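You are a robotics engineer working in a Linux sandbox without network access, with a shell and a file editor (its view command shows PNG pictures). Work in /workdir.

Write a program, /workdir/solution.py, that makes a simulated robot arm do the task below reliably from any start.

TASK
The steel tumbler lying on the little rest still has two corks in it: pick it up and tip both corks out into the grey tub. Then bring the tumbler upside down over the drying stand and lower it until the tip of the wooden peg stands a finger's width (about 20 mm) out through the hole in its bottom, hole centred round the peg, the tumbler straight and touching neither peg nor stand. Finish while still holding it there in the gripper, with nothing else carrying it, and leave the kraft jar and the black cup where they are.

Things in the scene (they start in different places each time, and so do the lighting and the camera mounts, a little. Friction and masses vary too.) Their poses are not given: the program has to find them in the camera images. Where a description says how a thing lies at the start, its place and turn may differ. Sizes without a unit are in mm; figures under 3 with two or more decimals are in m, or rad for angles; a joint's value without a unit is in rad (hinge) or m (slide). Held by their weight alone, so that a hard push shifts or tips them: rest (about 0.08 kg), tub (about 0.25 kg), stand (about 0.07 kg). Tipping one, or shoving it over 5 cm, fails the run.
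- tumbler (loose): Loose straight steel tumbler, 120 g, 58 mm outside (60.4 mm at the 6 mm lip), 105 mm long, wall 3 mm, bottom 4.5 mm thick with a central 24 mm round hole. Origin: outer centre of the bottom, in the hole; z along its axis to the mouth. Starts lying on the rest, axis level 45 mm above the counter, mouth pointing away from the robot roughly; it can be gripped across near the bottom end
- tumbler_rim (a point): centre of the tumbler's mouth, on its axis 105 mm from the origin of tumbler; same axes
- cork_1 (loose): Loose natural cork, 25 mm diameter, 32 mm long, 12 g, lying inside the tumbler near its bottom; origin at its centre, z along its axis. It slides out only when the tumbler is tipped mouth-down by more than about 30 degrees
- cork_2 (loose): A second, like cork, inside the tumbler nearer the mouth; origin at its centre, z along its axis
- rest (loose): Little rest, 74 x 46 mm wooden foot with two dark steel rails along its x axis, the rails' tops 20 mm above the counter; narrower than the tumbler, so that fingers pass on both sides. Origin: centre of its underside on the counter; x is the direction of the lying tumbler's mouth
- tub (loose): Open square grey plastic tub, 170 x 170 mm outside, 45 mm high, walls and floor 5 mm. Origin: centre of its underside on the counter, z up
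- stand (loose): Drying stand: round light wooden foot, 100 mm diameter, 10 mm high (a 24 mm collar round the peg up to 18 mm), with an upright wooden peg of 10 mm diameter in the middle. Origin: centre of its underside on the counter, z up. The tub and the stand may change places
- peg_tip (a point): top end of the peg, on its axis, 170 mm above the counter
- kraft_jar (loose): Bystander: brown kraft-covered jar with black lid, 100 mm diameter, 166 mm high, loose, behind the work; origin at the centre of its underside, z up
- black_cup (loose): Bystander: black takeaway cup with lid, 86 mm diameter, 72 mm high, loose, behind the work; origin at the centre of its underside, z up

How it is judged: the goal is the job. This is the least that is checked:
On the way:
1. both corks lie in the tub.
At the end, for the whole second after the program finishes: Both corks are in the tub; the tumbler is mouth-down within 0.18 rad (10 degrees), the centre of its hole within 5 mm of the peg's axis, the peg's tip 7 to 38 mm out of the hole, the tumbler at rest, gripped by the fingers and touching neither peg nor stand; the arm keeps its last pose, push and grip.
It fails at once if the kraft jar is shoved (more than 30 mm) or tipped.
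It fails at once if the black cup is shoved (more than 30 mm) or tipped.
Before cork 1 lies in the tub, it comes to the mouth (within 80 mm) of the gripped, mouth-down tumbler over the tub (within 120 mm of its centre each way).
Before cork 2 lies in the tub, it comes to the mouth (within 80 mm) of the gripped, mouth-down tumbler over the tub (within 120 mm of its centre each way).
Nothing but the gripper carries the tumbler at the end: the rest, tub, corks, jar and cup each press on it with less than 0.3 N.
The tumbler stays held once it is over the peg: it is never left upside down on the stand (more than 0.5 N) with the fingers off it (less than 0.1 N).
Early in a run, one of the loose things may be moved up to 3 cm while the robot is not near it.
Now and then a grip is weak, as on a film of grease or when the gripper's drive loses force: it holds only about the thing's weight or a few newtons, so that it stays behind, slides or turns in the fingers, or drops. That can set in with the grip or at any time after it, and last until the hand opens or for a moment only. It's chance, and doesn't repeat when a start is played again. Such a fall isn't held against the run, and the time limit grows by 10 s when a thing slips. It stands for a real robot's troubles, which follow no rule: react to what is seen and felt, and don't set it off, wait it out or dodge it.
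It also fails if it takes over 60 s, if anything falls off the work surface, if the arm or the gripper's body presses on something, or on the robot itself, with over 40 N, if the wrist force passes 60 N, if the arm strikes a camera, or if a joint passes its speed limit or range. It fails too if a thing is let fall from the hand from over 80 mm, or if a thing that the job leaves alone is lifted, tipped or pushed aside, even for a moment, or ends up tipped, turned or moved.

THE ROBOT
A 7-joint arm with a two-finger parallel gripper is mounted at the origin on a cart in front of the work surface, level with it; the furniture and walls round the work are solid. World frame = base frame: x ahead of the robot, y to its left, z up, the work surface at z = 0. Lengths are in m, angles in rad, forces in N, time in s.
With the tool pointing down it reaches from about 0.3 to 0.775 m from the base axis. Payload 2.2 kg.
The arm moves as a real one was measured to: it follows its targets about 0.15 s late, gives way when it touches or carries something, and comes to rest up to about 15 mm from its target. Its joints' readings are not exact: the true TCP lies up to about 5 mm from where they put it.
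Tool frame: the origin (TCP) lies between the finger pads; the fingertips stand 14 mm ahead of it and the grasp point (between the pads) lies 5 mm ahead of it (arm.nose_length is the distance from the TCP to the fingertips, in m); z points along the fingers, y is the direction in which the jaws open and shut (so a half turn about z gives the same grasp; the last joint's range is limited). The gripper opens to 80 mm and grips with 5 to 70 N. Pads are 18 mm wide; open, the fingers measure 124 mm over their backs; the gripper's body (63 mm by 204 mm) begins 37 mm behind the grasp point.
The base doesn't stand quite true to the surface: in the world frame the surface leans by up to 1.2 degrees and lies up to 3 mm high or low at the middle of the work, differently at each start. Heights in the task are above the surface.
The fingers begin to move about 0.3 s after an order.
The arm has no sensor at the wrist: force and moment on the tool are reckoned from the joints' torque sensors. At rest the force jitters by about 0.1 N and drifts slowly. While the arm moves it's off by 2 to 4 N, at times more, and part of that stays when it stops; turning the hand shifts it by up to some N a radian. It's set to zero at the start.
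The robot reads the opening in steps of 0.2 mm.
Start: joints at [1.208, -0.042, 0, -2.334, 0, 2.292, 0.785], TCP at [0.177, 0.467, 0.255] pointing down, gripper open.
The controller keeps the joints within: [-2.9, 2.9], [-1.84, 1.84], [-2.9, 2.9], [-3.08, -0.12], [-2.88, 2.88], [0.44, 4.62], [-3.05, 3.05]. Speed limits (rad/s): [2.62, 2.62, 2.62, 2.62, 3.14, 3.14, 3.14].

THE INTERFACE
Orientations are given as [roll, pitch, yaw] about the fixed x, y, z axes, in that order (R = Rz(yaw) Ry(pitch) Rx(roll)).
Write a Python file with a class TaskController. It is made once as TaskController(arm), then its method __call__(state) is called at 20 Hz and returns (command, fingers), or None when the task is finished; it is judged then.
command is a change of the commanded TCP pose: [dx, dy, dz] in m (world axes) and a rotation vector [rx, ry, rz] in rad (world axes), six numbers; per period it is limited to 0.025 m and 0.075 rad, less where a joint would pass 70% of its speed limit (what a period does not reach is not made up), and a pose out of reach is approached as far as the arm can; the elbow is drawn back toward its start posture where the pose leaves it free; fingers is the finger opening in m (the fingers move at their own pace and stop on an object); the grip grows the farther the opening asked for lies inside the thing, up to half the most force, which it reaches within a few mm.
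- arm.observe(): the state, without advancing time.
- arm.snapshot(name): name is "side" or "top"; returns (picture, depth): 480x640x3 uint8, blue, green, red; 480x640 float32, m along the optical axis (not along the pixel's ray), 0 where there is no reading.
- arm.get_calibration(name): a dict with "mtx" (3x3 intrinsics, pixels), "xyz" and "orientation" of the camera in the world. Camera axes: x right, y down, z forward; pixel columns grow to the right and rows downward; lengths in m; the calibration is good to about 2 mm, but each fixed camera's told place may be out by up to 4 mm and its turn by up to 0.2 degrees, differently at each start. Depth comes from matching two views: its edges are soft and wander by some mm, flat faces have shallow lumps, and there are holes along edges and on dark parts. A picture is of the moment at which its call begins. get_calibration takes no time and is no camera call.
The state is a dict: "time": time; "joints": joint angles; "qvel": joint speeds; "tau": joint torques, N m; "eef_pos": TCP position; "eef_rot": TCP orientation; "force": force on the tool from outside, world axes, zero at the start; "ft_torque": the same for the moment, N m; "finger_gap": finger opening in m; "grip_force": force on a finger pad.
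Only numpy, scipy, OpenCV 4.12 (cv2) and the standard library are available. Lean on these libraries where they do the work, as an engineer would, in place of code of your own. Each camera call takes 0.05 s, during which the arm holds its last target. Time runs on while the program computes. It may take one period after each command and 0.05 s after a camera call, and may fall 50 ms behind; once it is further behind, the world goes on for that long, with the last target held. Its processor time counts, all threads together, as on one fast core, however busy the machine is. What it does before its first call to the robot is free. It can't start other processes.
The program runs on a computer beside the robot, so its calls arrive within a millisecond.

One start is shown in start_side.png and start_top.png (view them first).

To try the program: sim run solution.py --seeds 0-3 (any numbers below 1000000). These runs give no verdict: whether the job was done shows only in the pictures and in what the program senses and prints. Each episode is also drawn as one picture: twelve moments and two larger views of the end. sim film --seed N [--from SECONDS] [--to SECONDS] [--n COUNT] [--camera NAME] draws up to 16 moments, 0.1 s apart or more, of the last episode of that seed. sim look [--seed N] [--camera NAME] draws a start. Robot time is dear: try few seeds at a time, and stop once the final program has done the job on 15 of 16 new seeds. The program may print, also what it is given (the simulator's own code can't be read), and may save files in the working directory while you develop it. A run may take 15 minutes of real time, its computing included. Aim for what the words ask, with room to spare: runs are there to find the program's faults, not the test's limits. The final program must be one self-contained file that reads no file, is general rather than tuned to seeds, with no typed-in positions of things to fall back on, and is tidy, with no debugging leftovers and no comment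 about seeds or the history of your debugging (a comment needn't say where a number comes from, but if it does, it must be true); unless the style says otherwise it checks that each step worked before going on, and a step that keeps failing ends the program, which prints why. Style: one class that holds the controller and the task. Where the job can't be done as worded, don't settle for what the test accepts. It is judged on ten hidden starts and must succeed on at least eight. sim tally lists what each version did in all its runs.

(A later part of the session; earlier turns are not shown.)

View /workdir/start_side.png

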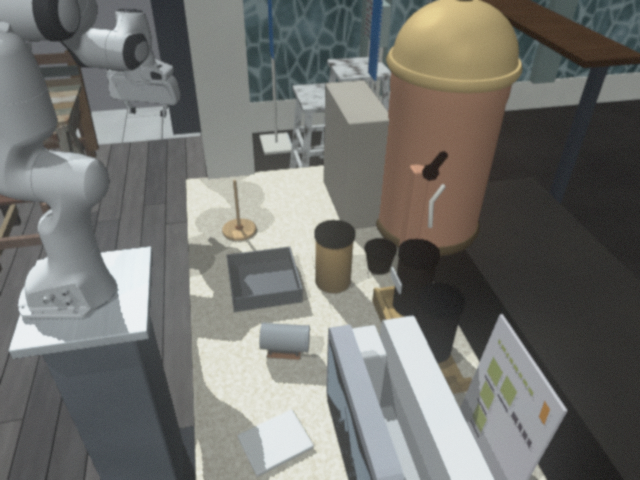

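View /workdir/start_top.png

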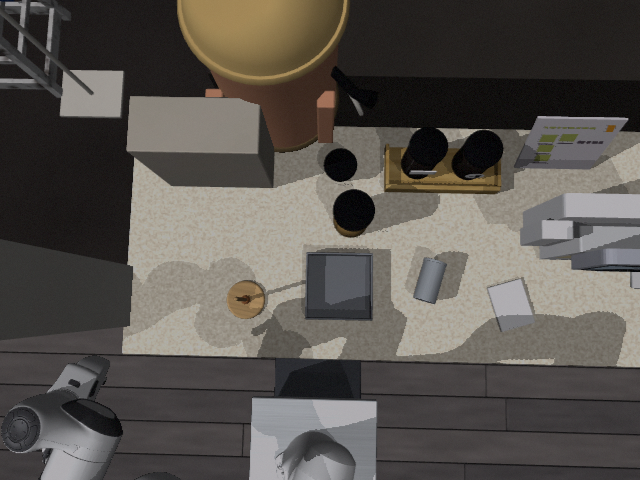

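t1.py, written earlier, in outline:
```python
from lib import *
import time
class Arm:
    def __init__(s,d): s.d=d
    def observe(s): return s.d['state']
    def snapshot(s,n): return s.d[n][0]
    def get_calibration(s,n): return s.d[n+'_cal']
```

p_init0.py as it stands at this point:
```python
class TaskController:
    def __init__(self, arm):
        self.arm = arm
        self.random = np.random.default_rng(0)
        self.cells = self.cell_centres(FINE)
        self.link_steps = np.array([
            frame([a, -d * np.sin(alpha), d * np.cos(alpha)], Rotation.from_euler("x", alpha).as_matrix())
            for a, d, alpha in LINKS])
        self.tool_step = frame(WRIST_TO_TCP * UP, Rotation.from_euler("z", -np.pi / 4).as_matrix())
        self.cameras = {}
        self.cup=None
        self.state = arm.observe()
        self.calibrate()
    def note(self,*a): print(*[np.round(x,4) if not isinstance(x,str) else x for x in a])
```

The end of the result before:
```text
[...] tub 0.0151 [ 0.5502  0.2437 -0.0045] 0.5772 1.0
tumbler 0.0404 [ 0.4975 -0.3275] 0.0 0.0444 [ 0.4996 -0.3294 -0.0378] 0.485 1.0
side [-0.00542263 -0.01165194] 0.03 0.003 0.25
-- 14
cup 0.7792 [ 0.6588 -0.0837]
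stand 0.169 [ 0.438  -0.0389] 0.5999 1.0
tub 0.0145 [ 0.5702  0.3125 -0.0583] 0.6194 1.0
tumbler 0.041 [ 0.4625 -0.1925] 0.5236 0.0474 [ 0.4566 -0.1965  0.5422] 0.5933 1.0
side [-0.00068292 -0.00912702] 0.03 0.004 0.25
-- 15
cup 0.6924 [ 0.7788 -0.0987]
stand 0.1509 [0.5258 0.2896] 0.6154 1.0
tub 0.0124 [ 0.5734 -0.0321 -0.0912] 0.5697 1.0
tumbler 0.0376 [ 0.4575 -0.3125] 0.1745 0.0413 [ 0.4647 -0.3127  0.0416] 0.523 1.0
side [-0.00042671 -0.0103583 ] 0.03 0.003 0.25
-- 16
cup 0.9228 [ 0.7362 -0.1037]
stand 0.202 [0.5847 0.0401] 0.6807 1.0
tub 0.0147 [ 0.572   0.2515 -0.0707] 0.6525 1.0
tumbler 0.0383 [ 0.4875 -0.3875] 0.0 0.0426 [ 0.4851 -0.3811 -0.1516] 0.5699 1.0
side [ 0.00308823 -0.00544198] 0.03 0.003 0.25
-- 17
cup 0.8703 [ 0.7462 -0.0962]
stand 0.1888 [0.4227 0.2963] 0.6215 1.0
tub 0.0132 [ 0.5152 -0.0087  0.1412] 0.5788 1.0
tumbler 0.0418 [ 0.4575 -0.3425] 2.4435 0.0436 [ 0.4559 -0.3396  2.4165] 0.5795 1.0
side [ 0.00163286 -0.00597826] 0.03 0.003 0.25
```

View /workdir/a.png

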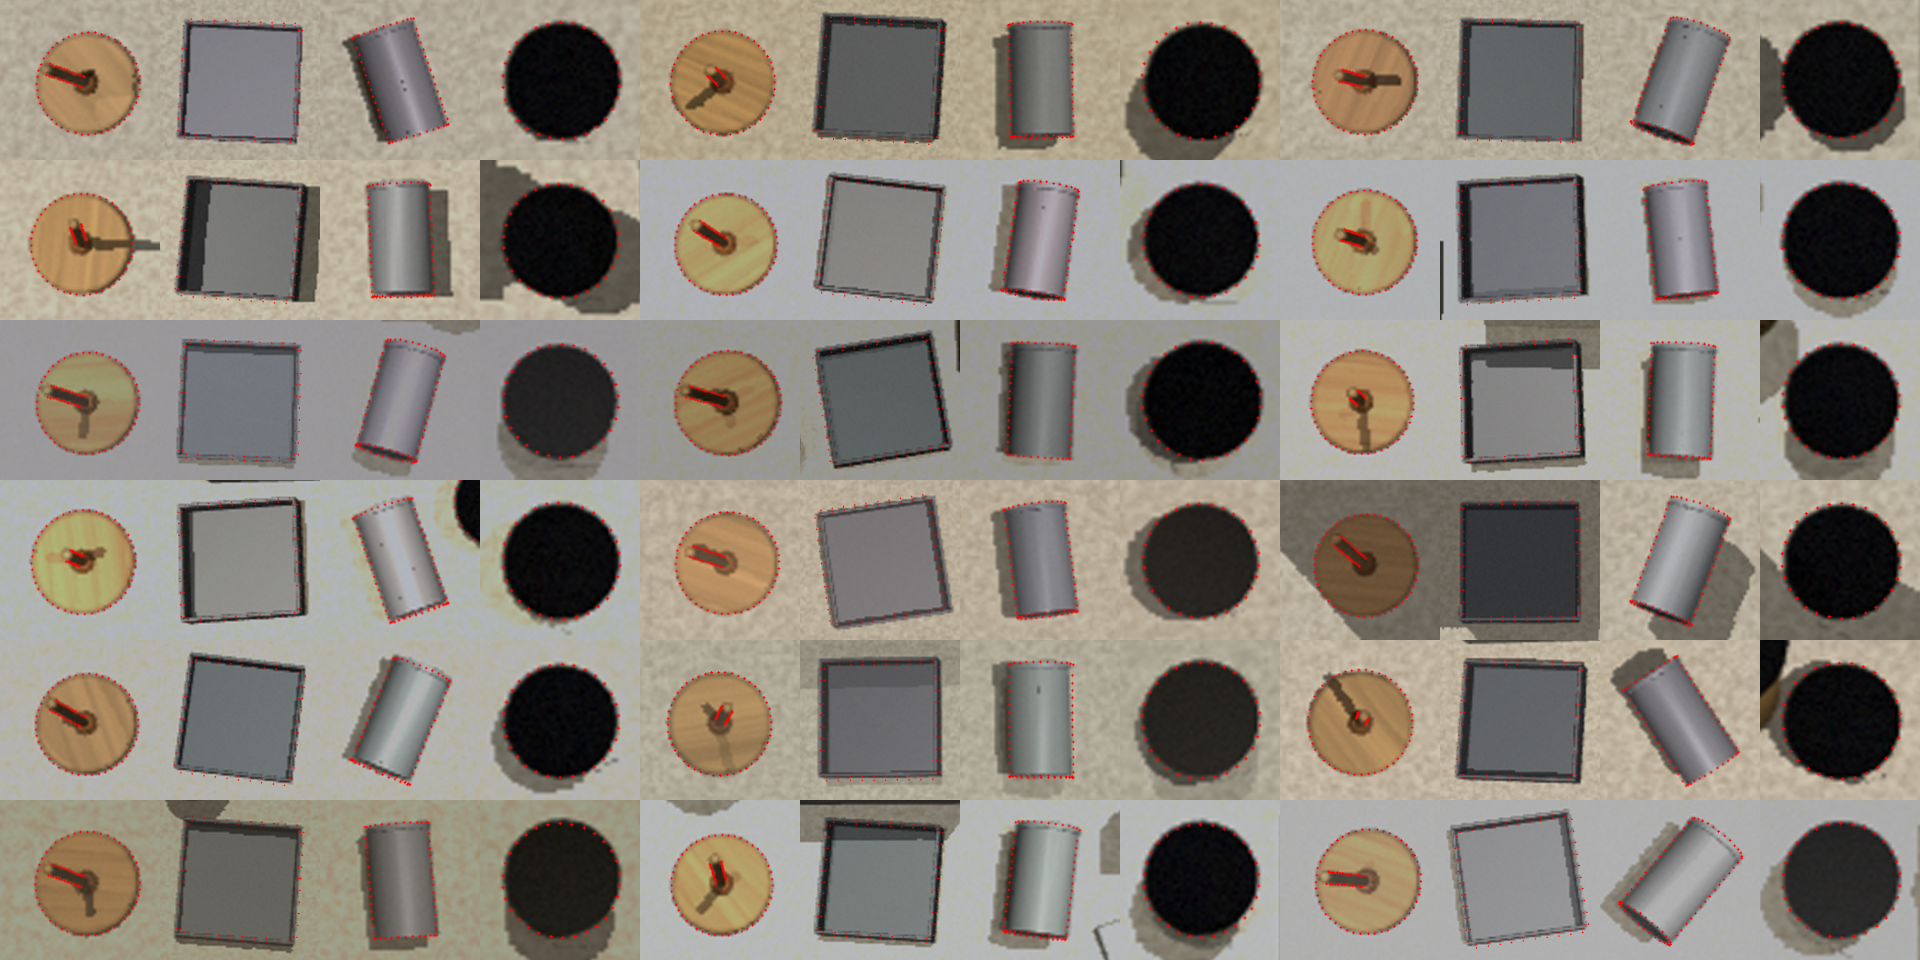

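```bash
cd /workdir; cat > p_plan.py <<'E'
    # ------------------------------------------------------------------ planning

    def map_obstacles(self, top, tumbler):
        """Distance field of everything tall that has no model of its own."""
        heights = self.plan_heights(top, COARSE)
        places = self.cell_centres(COARSE)
        modelled = [(self.stand, 0.06), (self.tub[:2], 0.125), (tumbler[:2], 0.07), (self.cup, 0.055)]
        for (place, radius), height in zip(modelled, (0.2, 0.06, 0.14, 0.09)):
            if place is not None:
                heights[(np.linalg.norm(places - place, axis=-1) < radius) & (heights < height)] = 0
        self.heights = np.where(np.isnan(heights), self.heights, heights)
        tall = ndimage.grey_closing(np.where(self.heights > 0.025, self.heights, 0), 3)
        free = (np.arange(60) + 0.5) * COARSE > tall[..., None]
        self.distances = ndimage.distance_transform_edt(free, sampling=COARSE).astype(np.float32) - COARSE / 2

    def clearance(self, points):
        """Distance from points to the nearest thing other than the tumbler and the arm."""
        def column(outside, height):
            return np.hypot(np.maximum(outside, 0), np.maximum(z - height, 0)) + np.minimum(
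                np.maximum(outside, z - height), 0)

        def away(place):
            return np.hypot(x - place[0], y - place[1])

        x, y, z = np.moveaxis(points, -1, 0)
        cells = np.array([x - MAP_ORIGIN[0], y - MAP_ORIGIN[1], z]) / COARSE - 0.5
        c, s = np.cos(self.tub[2]), np.sin(self.tub[2])
        u, v = x - self.tub[0], y - self.tub[1]
        square = np.maximum(abs(c * u + s * v), abs(c * v - s * u))
        gaps = [z, ndimage.map_coordinates(self.distances, cells, order=1, mode="nearest"),
                column(abs(square - TUB_HALF + TUB_WALL / 2) - TUB_WALL / 2, TUB_HEIGHT),
                column(away(self.stand) - PEG_RADIUS, PEG_HEIGHT)]
        if self.cup is not None:
            gaps.append(column(away(self.cup) - CUP_RADIUS, CUP_HEIGHT))
        return np.min(gaps, axis=0)

    def follow(self, tools):
        """Joint paths, link frames and misses that tracking tool paths (m, k, 4, 4) gives."""
        joints = np.tile(self.state["joints"], (len(tools), 1))
        links = self.link_frames(joints)
        paths, frames, misses = [], [], []
        for target in np.swapaxes(tools, 0, 1):
            tool, axes = links[:, 7], links[:, :7, :3, 2]
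            lever = tool[:, None, :3, 3] - links[:, :7, :3, 3]
            jacobian = np.swapaxes(np.concatenate([np.cross(axes, lever), axes], axis=2), 1, 2)
            turn = Rotation.from_matrix(target[:, :3, :3] @ np.swapaxes(tool[:, :3, :3], 1, 2)).as_rotvec()
            error = np.c_[target[:, :3, 3] - tool[:, :3, 3], turn][..., None]
            pull = 0.1 * (self.posture - joints)[..., None]
            gram = jacobian @ np.swapaxes(jacobian, 1, 2) + 1e-4 * np.eye(6)
            step = pull + np.swapaxes(jacobian, 1, 2) @ np.linalg.solve(gram, error - jacobian @ pull)
            joints = np.clip(joints + np.clip(step[..., 0], -0.4, 0.4), JOINT_LOW, JOINT_HIGH)
            links = self.link_frames(joints)
            paths.append(joints)
            frames.append(links)
            misses.append(np.linalg.norm(links[:, 7, :3, 3] - target[:, :3, 3], axis=1))
        return np.stack(paths, axis=1), np.stack(frames, axis=1), np.stack(misses, axis=1)

    def survey(self, routes, grips, along, loaded, gap=None):
        """Try out routes (m, n, 5) of stances, starting from where the hand is now.

        grips is the tool's pose in the tumbler's frame, one for all routes or one each.
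        """
        routes = np.array(routes, float)
        grips = np.broadcast_to(grips, (len(routes), 4, 4))
        keys = np.concatenate([self.stance_of(self.goal @ np.linalg.inv(grips), along)[:, None], routes], axis=1)
        dense, legs = [keys[:, :1]], [0]
        for leg in range(routes.shape[1]):
            start, end = keys[:, leg, None], keys[:, leg + 1, None]
            count = int(np.max(abs(end - start) / [0.015, 0.015, 0.015, 0.08, 0.08])) + 1
            share = np.linspace(0, 1, count + 1)[1:, None]
            part = start + share * (end - start)
            reach = [np.linalg.norm(p[..., :2], axis=-1, keepdims=True) for p in (start, end, part)]
            part[..., :2] *= (reach[0] + share * (reach[1] - reach[0])) / reach[2]  # swing round the base
            dense.append(part)
            legs += [leg] * count
        stances = np.concatenate(dense, axis=1)
        tumblers = stance_frame(stances, along)
        tools = tumblers @ grips[:, None]
        joints, links, misses = self.follow(tools)
        centres, radii = self.arm_spheres(links.reshape(-1, 8, 4, 4), gap)
        centres = centres.reshape(*misses.shape, -1, 3)
        room = self.clearance(centres[:, :, :-5]) - radii[:-5]
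        room[..., :6] += 0.012  # the fingers are meant to work close to things
        own_base = np.hypot(centres[..., 0], centres[..., 1])[..., :-8] - radii[:-8] - 0.12
        room = np.minimum(room.min(axis=2), own_base.min(axis=2))
        if loaded:
            wall = np.vstack([ring(RADIUS, z, 10)[0] for z in np.linspace(0, LENGTH, 4)])
            room = np.minimum(room, self.clearance(apply(tumblers, wall)).min(axis=2) + 0.008)
        room = (room + np.maximum(0.03 - room[:, :1], 0) * np.linspace(1, -5, room.shape[1]).clip(0)).min(axis=1)
        slack = np.minimum(joints - JOINT_LOW, JOINT_HIGH - joints)
        slack[..., 5] -= 0.25  # a tightly folded wrist brings the hand against the forearm
        slack = slack[:, 3:].min(axis=(1, 2))
        lasting = np.maximum(np.linalg.norm(np.diff(tools[..., :3, 3], axis=1), axis=2) / 0.3,
                             np.max(abs(np.diff(joints, axis=1)) / JOINT_SPEED, axis=2) / 0.4)
        cost = (0.3 * lasting.sum(axis=1) + 4 * (np.maximum(0.04 - room, 0) / 0.02) ** 2
                + 4 * (np.maximum(0.35 - slack, 0) / 0.25) ** 2)
        cost[(room < 0.002) | (slack < 0.04) | (misses.max(axis=1) > 0.012)] = np.inf
        return {"cost": cost, "stances": stances, "legs": np.array(legs), "lasting": lasting, "grips": grips,
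                "along": along, "centres": centres, "radii": radii, "room": room, "slack": slack, "joints": joints}

    @staticmethod
    def stance_of(tumblers, along=0.0):
        """Stances of tumbler frames (..., 4, 4), whose y axes lie level."""
        heading = np.arctan2(-tumblers[..., 0, 1], tumblers[..., 1, 1])
        dip = np.arctan2(-tumblers[..., 2, 2], -tumblers[..., 2, 0])
        return np.concatenate([tumblers[..., :3, 3] + along * tumblers[..., :3, 2],
                               np.stack([heading, dip], axis=-1)], axis=-1)

    @staticmethod
    def grip_pose(along, lean):
        """The tool's pose in the tumbler's frame: across it, the fingers leaning to its mouth."""
        c, s = np.cos(lean), np.sin(lean)
        return frame(along * UP - (GRASP_AHEAD + 0.002) * np.array([c, 0, s]), [[-s, 0, c], [0, -1, 0], [c, 0, s]])

    @staticmethod
    def hidden_share(plan, step, eye, points):
        """For each route, the share of points that the arm hides from eye at the given step."""
        rays = (eye - points) / np.linalg.norm(eye - points, axis=1, keepdims=True)
        offsets = plan["centres"][:, step, None, 6:] - points[:, None]
        ahead = np.einsum("mpsi,pi->mps", offsets, rays).clip(0)
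        aside = np.linalg.norm(offsets - ahead[..., None] * rays[:, None], axis=-1)
        return np.any(aside < plan["radii"][6:], axis=2).mean(axis=1)

E
cat > p_exp.py <<'E'
    def __call__(self, state):
        self.state = state
        self.tool = self.base @ frame(state["eef_pos"], Rotation.from_euler("xyz", state["eef_rot"]).as_matrix())
        try: next(self.steps)
        except StopIteration:
            import pickle,os
            pickle.dump((self.log,self.snaps,self.cameras,self.base,self.stand,self.tub),open('/workdir/d/run_%d.pkl'%(self.stand[1]*1000),'wb')); return None
        self.log.append((state,self.goal.copy(),self.tool.copy(),self.trim.copy()))
        want = frame(self.goal[:3, 3] + self.trim[:3], Rotation.from_rotvec(self.trim[3:]).as_matrix() @ self.goal[:3, :3])
        shift = want[:3, 3] - self.sent[:3, 3]
        turn = Rotation.from_matrix(want[:3, :3] @ self.sent[:3, :3].T).as_rotvec()
        shift *= 0.024 / max(np.linalg.norm(shift), 0.024)
        turn *= 0.072 / max(np.linalg.norm(turn), 0.072)
        self.sent = frame(self.sent[:3, 3] + shift, Rotation.from_rotvec(turn).as_matrix() @ self.sent[:3, :3])
        return np.r_[shift @ self.base[:3, :3], turn @ self.base[:3, :3]], self.fingers
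    def err(self):
        return np.r_[self.goal[:3,3]-self.tool[:3,3],Rotation.from_matrix(self.goal[:3,:3]@self.tool[:3,:3].T).as_rotvec()]
    def settle(self,n,g=0.12):
        for i in range(n):
            if i>5: self.trim+=g*self.err()
            if i in(5,n-1): self.note('err',self.state['time'],self.err()*1000,self.trim*1000)
            yield
    def run(self,plan,i,speeds,legs=None):
        st=plan['stances'][i]; L=plan['legs']
        d=np.diff(st,axis=0)
        dt=np.max([plan['lasting'][i],np.linalg.norm(d[:,:3],axis=1)/np.array(speeds)[L[1:]],np.linalg.norm(d[:,3:],axis=1)/1.0],axis=0)
        t=np.r_[0,np.cumsum(dt)]
        ts=np.arange(-.3,t[-1]+.35,PERIOD)
        p=np.array([np.interp(ts,t,c) for c in st.T]).T
        p=ndimage.gaussian_filter1d(p,2.5,axis=0,mode='nearest',truncate=2.4)
        self.note('plan',i,plan['cost'][i],plan['room'][i],plan['slack'][i],plan['joints'][i,-1],t[-1],st[-1])
        for T in stance_frame(p,plan['along'])@plan['grips'][i]:
            self.goal=T; yield
        self.note('q',self.state['joints'])
    def snap(self,n):
        self.snaps[n]=(self.state,self.arm.snapshot('top'),self.arm.snapshot('side'))
    def task(self):
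        top=self.look('top'); self.cup=self.find_cup(top); self.stand=self.find_stand(top); self.tub=self.find_tub(top); tu=self.find_lying_tumbler(top)
        if np.cos(tu[3])<0: tu[3]-=np.pi
        tu[2]=.045
        self.map_obstacles(top,tu)
        G=self.grip_pose(.038,.1)
        plan=self.survey([[[*self.stance_of(self.goal@np.linalg.inv(G),.0525)[:2],.27,1.2,0],[tu[0]-.1,tu[1],.27,tu[3],0],[tu[0]-.1,tu[1],.14,tu[3],0]]],G,.0525,False)
        yield from self.run(plan,0,[.3]*3); yield from self.settle(20); self.snap('pre')
        top=self.look('top'); tu2=self.find_lying_tumbler(top); 
        if tu2 is not None: tu[:2]=tu2[:2]
        plan=self.survey([[tu+[0,0,.06,0,0],tu+[0,0,.01,0,0]]],G,.0525,False)
        yield from self.run(plan,0,[.2,.1]); yield from self.settle(15)
        plan=self.survey([[tu]],G,.0525,False)
        yield from self.run(plan,0,[.05]); yield from self.settle(10)
        self.fingers=SHUT
        for _ in range(25): yield
        self.snap('grip')
        plan=self.survey([[tu+[0,0,.06,0,0]]],G,.0525,True)
        yield from self.run(plan,0,[.1]); yield from self.settle(8); self.snap('lift')
        h=self.stance_of(self.goal@np.linalg.inv(G),LENGTH)
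        c=self.tub[:2]
        R=[[[*h[:2],z,h[3],-.1],[*c,z,a,-.1],[*c,.09,a,.25],[*c,.06,a,D],[*c,.1,a,D]] for a in np.arange(-3.4,3.5,.26) for z in (.13,.23) for D in (1.4,1.15)]
        plan=self.survey(R,G,LENGTH,True); i=plan['cost'].argmin()
        yield from self.run(plan,i,[.2,.3,.2,.1,.04]); yield from self.settle(8); self.snap('pour')
        h=self.stance_of(self.goal@np.linalg.inv(G),LENGTH);c=self.stand
        R=[[[*h[:2],.21,h[3],h[4]],[*(c+h[:2])/2,.21,(a+h[3])/2,D],[*c,.21,a,np.pi/2],[*c,.045,a,np.pi/2]] for a in h[3]+np.arange(-4.7,4.7,.26) for D in (1.5,.5)]
        plan=self.survey(R,G,LENGTH,True)
        for cam,w in(('top',10),('side',3)):
            plan['cost']+=w*self.hidden_share(plan,-1,self.cameras[cam]['pose'][:3,3],ring(.02,.15,8)[0]+[*c,0])
        i=plan['cost'].argmin(); print(np.round(plan['cost'],1))
        R=np.array(R[i])
        plan=self.survey([R[:3]],G,LENGTH,True)
        yield from self.run(plan,0,[.2,.3,.3]); yield from self.settle(30); self.snap('hover')
        for z in (.1,.045):
            R[3,2]=z
            plan=self.survey([R[3:]],G,LENGTH,True)
            yield from self.run(plan,0,[.07]); yield from self.settle(30); self.snap('z%g'%z)
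        for k in range(4):
            self.goal=self.goal.copy(); self.goal[k%2,3]+=.002*(1 if k<2 else -1)
            yield from self.settle(20)

E
sed 's/        self.calibrate()/        self.calibrate()\n        self.posture=self.state["joints"].copy(); self.goal=self.link_frames(self.posture[None])[0,7]; self.sent=self.goal.copy(); self.trim=np.zeros(6); self.fingers=OPEN; self.heights=0; self.log=[]; self.snaps={}; self.steps=self.task(); np.set_printoptions(suppress=True,linewidth=150)/' p_init0.py > p_init1.py
cat p_head.py p_init1.py p_exp.py p_see.py p_kin.py p_plan.py > exp.py; sim run exp.py --seeds 1-2; ls pics
```

```text
seed 1: stopped at 8.26 s: the program stopped with an error, or used up its computing time (8.26 s, 0.41 s of it while the program computed)
  peaks (forces smoothed over 0.04 s; joint_speed as a share of its limit): {'wrist_N': 2.03, 'joint_speed': 0.26}
  printed:
    Traceback (most recent call last):
      File "/workdir/exp.py", line 92, in __call__
        try: next(self.steps)
             ~~~~^^^^^^^^^^^^
      File "/workdir/exp.py", line 137, in task
        plan=self.survey([[tu]],G,.0525,False)
      File "/workdir/exp.py", line 528, in survey
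        slack = slack[:, 3:].min(axis=(1, 2))
    ValueError: zero-size array to reduction operation minimum which has no identity
    cup 0.9143 [ 0.7238 -0.0862]
    stand 0.1496 [0.5025 0.085 ] 0.5577 1.0
    tub 0.0142 [0.4977 0.312  1.4977] 0.6135 1.0
    tumbler 0.0395 [ 0.5225 -0.2175] 0.0 0.0471 [ 0.5166 -0.2179 -0.0182] 0.5472 1.0
    plan 0 inf -0.0375 0.4912 [ 0.4392  0.0786 -0.9161 -2.5888  0.2303  2.7058  0.1263] 3.4232 [ 0.4166 -0.2179  0.14   -0.0182  0.    ]
    q [-0.0134  0.0523 -0.4736 -2.5929  0.1158  2.6938  0.2216]
    err 4.85 [  3.0152  -1.1225   1.603    0.1843 -19.6913   8.6047] [0. 0. 0. 0. 0. 0.]
    err 5.55 [ 0.1773  0.0541  0.5826 -0.3236 -3.2271  0.6592] [  2.9232  -1.2639   2.1174  -0.7718 -21.5592   8.7276]
    tumbler 0.0435 [ 0.5225 -0.2175] 0.0 0.0471 [ 0.5166 -0.2179 -0.0176] 0.5481 1.0
    plan 0 1.1559 0.03 0.6204 [-0.0316  0.4907 -0.3333 -2.249   0.4983  2.7569  0.0228] 1.0296 [ 0.5166 -0.2179  0.055  -0.0182  0.    ]
    q [-0.3043  0.4492 -0.0904 -2.2777  0.213   2.7997  0.1961]
    err 7.7583 [  1.5535  -0.0665  -2.599   -2.0463   4.8845 -23.3843] [  2.9232  -1.2639   2.1174  -0.7718 -21.5592   8.7276]
    err 8.2083 [  1.1397  -0.6463  -2.3742  -5.7408   5.9501 -13.1007] [  4.4263  -1.6548  -0.5605  -6.2038 -14.9159 -12.7633]
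seed 2: stopped at 8.59 s: the program stopped with an error, or used up its computing time (8.59 s, 0.39 s of it while the program computed)
  peaks (forces smoothed over 0.04 s; joint_speed as a share of its limit): {'wrist_N': 2.1, 'joint_speed': 0.24}
  printed:
    Traceback (most recent call last):
      File "/workdir/exp.py", line 92, in __call__
        try: next(self.steps)
             ~~~~^^^^^^^^^^^^
      File "/workdir/exp.py", line 137, in task
        plan=self.survey([[tu]],G,.0525,False)
      File "/workdir/exp.py", line 528, in survey
        slack = slack[:, 3:].min(axis=(1, 2))
    ValueError: zero-size array to reduction operation minimum which has no identity
    cup 0.9089 [ 0.7163 -0.0987]
    stand 0.1772 [0.5503 0.0395] 0.6419 1.0
    tub 0.0149 [0.5098 0.3366 1.4693] 0.6925 1.0
    tumbler 0.0383 [ 0.4975 -0.2625] 0.0 0.045 [ 0.498  -0.2644 -0.0103] 0.5966 1.0
    plan 0 inf -0.0256 0.516 [ 0.3809  0.1567 -0.9557 -2.5531  0.4641  2.6839 -0.1798] 3.7624 [ 0.398  -0.2644  0.14   -0.0103  0.    ]
    q [-0.1253  0.0849 -0.4744 -2.5688  0.2453  2.6939 -0.0125]
    err 5.1833 [  3.4142  -2.6385   0.2498  -7.6533 -17.1483   8.1224] [0. 0. 0. 0. 0. 0.]
    err 5.8833 [ 0.615  -0.4541 -0.4517 -1.1512 -1.4924  1.3036] [  3.3958  -2.8925   0.0683  -8.9852 -16.1072   9.9705]
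    tumbler 0.0421 [ 0.5025 -0.2625] 0.0 0.0467 [ 0.4979 -0.2641 -0.0108] 0.6013 1.0
    plan 0 0.1559 0.0417 0.641 [-0.1429  0.5059 -0.3173 -2.2325  0.5806  2.7522 -0.1544] 1.0294 [ 0.4979 -0.2641  0.055  -0.0103  0.    ]
    q [-0.4193  0.4727 -0.0702 -2.2593  0.2805  2.8063  0.0248]
    err 8.0917 [  0.8692   1.0892  -0.5375   2.3051   1.1987 -27.2047] [  3.3958  -2.8925   0.0683  -8.9852 -16.1072   9.9705]
    err 8.5417 [  0.1614   0.1523  -0.4326  -1.9482   3.131  -12.9599] [  3.9549  -2.1665  -0.4374  -9.9512 -12.533  -13.5669]
seed 1 drawn, picture: /workdir/pics/film_20_1.png
seed 2 drawn, picture: /workdir/pics/film_20_2.png
2 run
film_20_1.png
film_20_2.png
```

```bash
cd /workdir; sed -i 's/slack = slack\[:, 3:\].min/slack = slack[:, min(3, len(legs) - 1):].min/' p_plan.py; cat p_head.py p_init1.py p_exp.py p_see.py p_kin.py p_plan.py > exp.py
cat > t2.py <<'E'
from t1 import Arm,load
from exp import *
ims=[]
for k in (1,3,7):
    c=TaskController(Arm(load(k))); self=c
    top=self.look('top'); self.cup=self.find_cup(top); self.stand=self.find_stand(top); self.tub=self.find_tub(top); tu=self.find_lying_tumbler(top)
    c.map_obstacles(top,tu);G=c.grip_pose(.038,.1)
    plan=self.survey([[[*self.stance_of(self.goal@np.linalg.inv(G),.0525)[:2],.27,1.2,0],[tu[0]-.1,tu[1],.27,0,0],[tu[0]-.1,tu[1],.14,0,0]]],G,.0525,False)
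    r=c.clearance(plan['centres'][0])-plan['radii']; print(r.min(1).round(3),r.argmin(1)); i=np.unravel_index(r[:,:-5].argmin(),r[:,:-5].shape); print(i,plan['centres'][0][i])
    ims.append(cv2.resize(cv2.applyColorMap((c.heights[::-1,::-1]*400).clip(0,255).astype('u1'),2),None,fx=4,fy=4,interpolation=0))
cv2.imwrite('a.png',np.hstack(ims))
E
python3 t2.py
```

View /workdir/a.png

```text
cup 0.8864 [ 0.7263 -0.0837]
stand 0.1456 [0.5025 0.085 ] 0.5584 1.0
tub 0.0152 [ 0.4977  0.3119 -0.0729] 0.6156 1.0
tumbler 0.0398 [ 0.5175 -0.2175] 0.0 0.0449 [ 0.5167 -0.2182 -0.0183] 0.5478 1.0
[0.051 0.052 0.054 0.056 0.053 0.051 0.051 0.053 0.057 0.058 0.058 0.054 0.053 0.054 0.057 0.063 0.062 0.061 0.062 0.069 0.08  0.094 0.11  0.128
 0.146 0.139 0.123 0.109 0.099 0.094 0.094 0.098 0.106 0.102 0.103 0.108 0.116 0.126 0.138 0.151 0.164 0.177 0.188 0.197 0.207 0.216 0.214 0.208
 0.204 0.2   0.198 0.194 0.19  0.188 0.186 0.186 0.176 0.161 0.147 0.132] [26 26 26 26 26 26 26 26 25 25 34 34 34 34 34 21 21 20 20 20 20 20 20 20 20  3  3  3  3  3  3  3  0  0  0  0  0  0  0  0  0  0 20 20 20 20 26 26 26
 26 26 26 26 26 26 26  0  0  0  0]
(np.int64(0), np.int64(26)) [0.25918513 0.4497899  0.29606129]
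cup 0.9132 [ 0.7163 -0.1012]
stand 0.1656 [0.5503 0.0395] 0.643 1.0
tub 0.0134 [0.5098 0.3365 1.4698] 0.6923 1.0
tumbler 0.0409 [ 0.5025 -0.2625] 0.0 0.0473 [ 0.4979 -0.264  -0.01  ] 0.5982 1.0
[0.042 0.045 0.047 0.049 0.046 0.044 0.044 0.046 0.049 0.051 0.054 0.054 0.054 0.051 0.051 0.053 0.056 0.056 0.055 0.06  0.066 0.075 0.089 0.106
 0.126 0.147 0.169 0.159 0.141 0.125 0.113 0.105 0.103 0.106 0.114 0.123 0.124 0.129 0.137 0.147 0.159 0.171 0.184 0.198 0.208 0.215 0.206 0.199
 0.194 0.19  0.187 0.186 0.186 0.187 0.183 0.179 0.176 0.175 0.174 0.174 0.161 0.146 0.13 ] [33 26 26 26 26 26 26 26 26 25 25 24 34 34 34 34 21 20 20 20 20 20 20 20 20 20 20  3  3  3  3  3  3  3  3  0  0  0  0  0  0  0  0  0 20 26 26 26 26
 26 26 26 26 26 26 26 26 26 26 26  0  0  3]
(np.int64(0), np.int64(33)) [0.26532332 0.45593132 0.32530052]
cup 0.9218 [ 0.5963 -0.2312]
stand 0.2119 [0.5146 0.3123] 0.6743 1.0
tub 0.0129 [ 0.6463 -0.053   0.1501] 0.6681 1.0
tumbler 0.0422 [ 0.4425 -0.2775] 0.0 0.0444 [ 0.4423 -0.2762 -0.0768] 0.5891 1.0
[0.045 0.049 0.052 0.052 0.052 0.052 0.054 0.057 0.061 0.062 0.063 0.061 0.06  0.061 0.063 0.068 0.072 0.072 0.072 0.075 0.083 0.094 0.109 0.126
 0.144 0.155 0.142 0.132 0.127 0.123 0.122 0.126 0.135 0.146 0.15  0.157 0.168 0.181 0.196 0.211 0.224 0.225 0.228 0.232 0.228 0.222 0.217 0.215
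 0.214 0.214 0.216 0.218 0.222 0.225 0.222 0.22  0.219 0.205 0.19  0.176 0.162 0.148 0.136] [33 26 26 26 26 26 26 26 25 25 34 34 34 34 34 34 21 20 20 20 20 20 20 20 20  3  3  3  3  3  3  3  3  0  0  0  0  0  0  0  3  3  3  3 26 26 26 26 26
 26 26 26 26 26 26 26  0  0  0  0  0  0  0]
(np.int64(0), np.int64(33)) [0.26864255 0.45539164 0.33361424]
```

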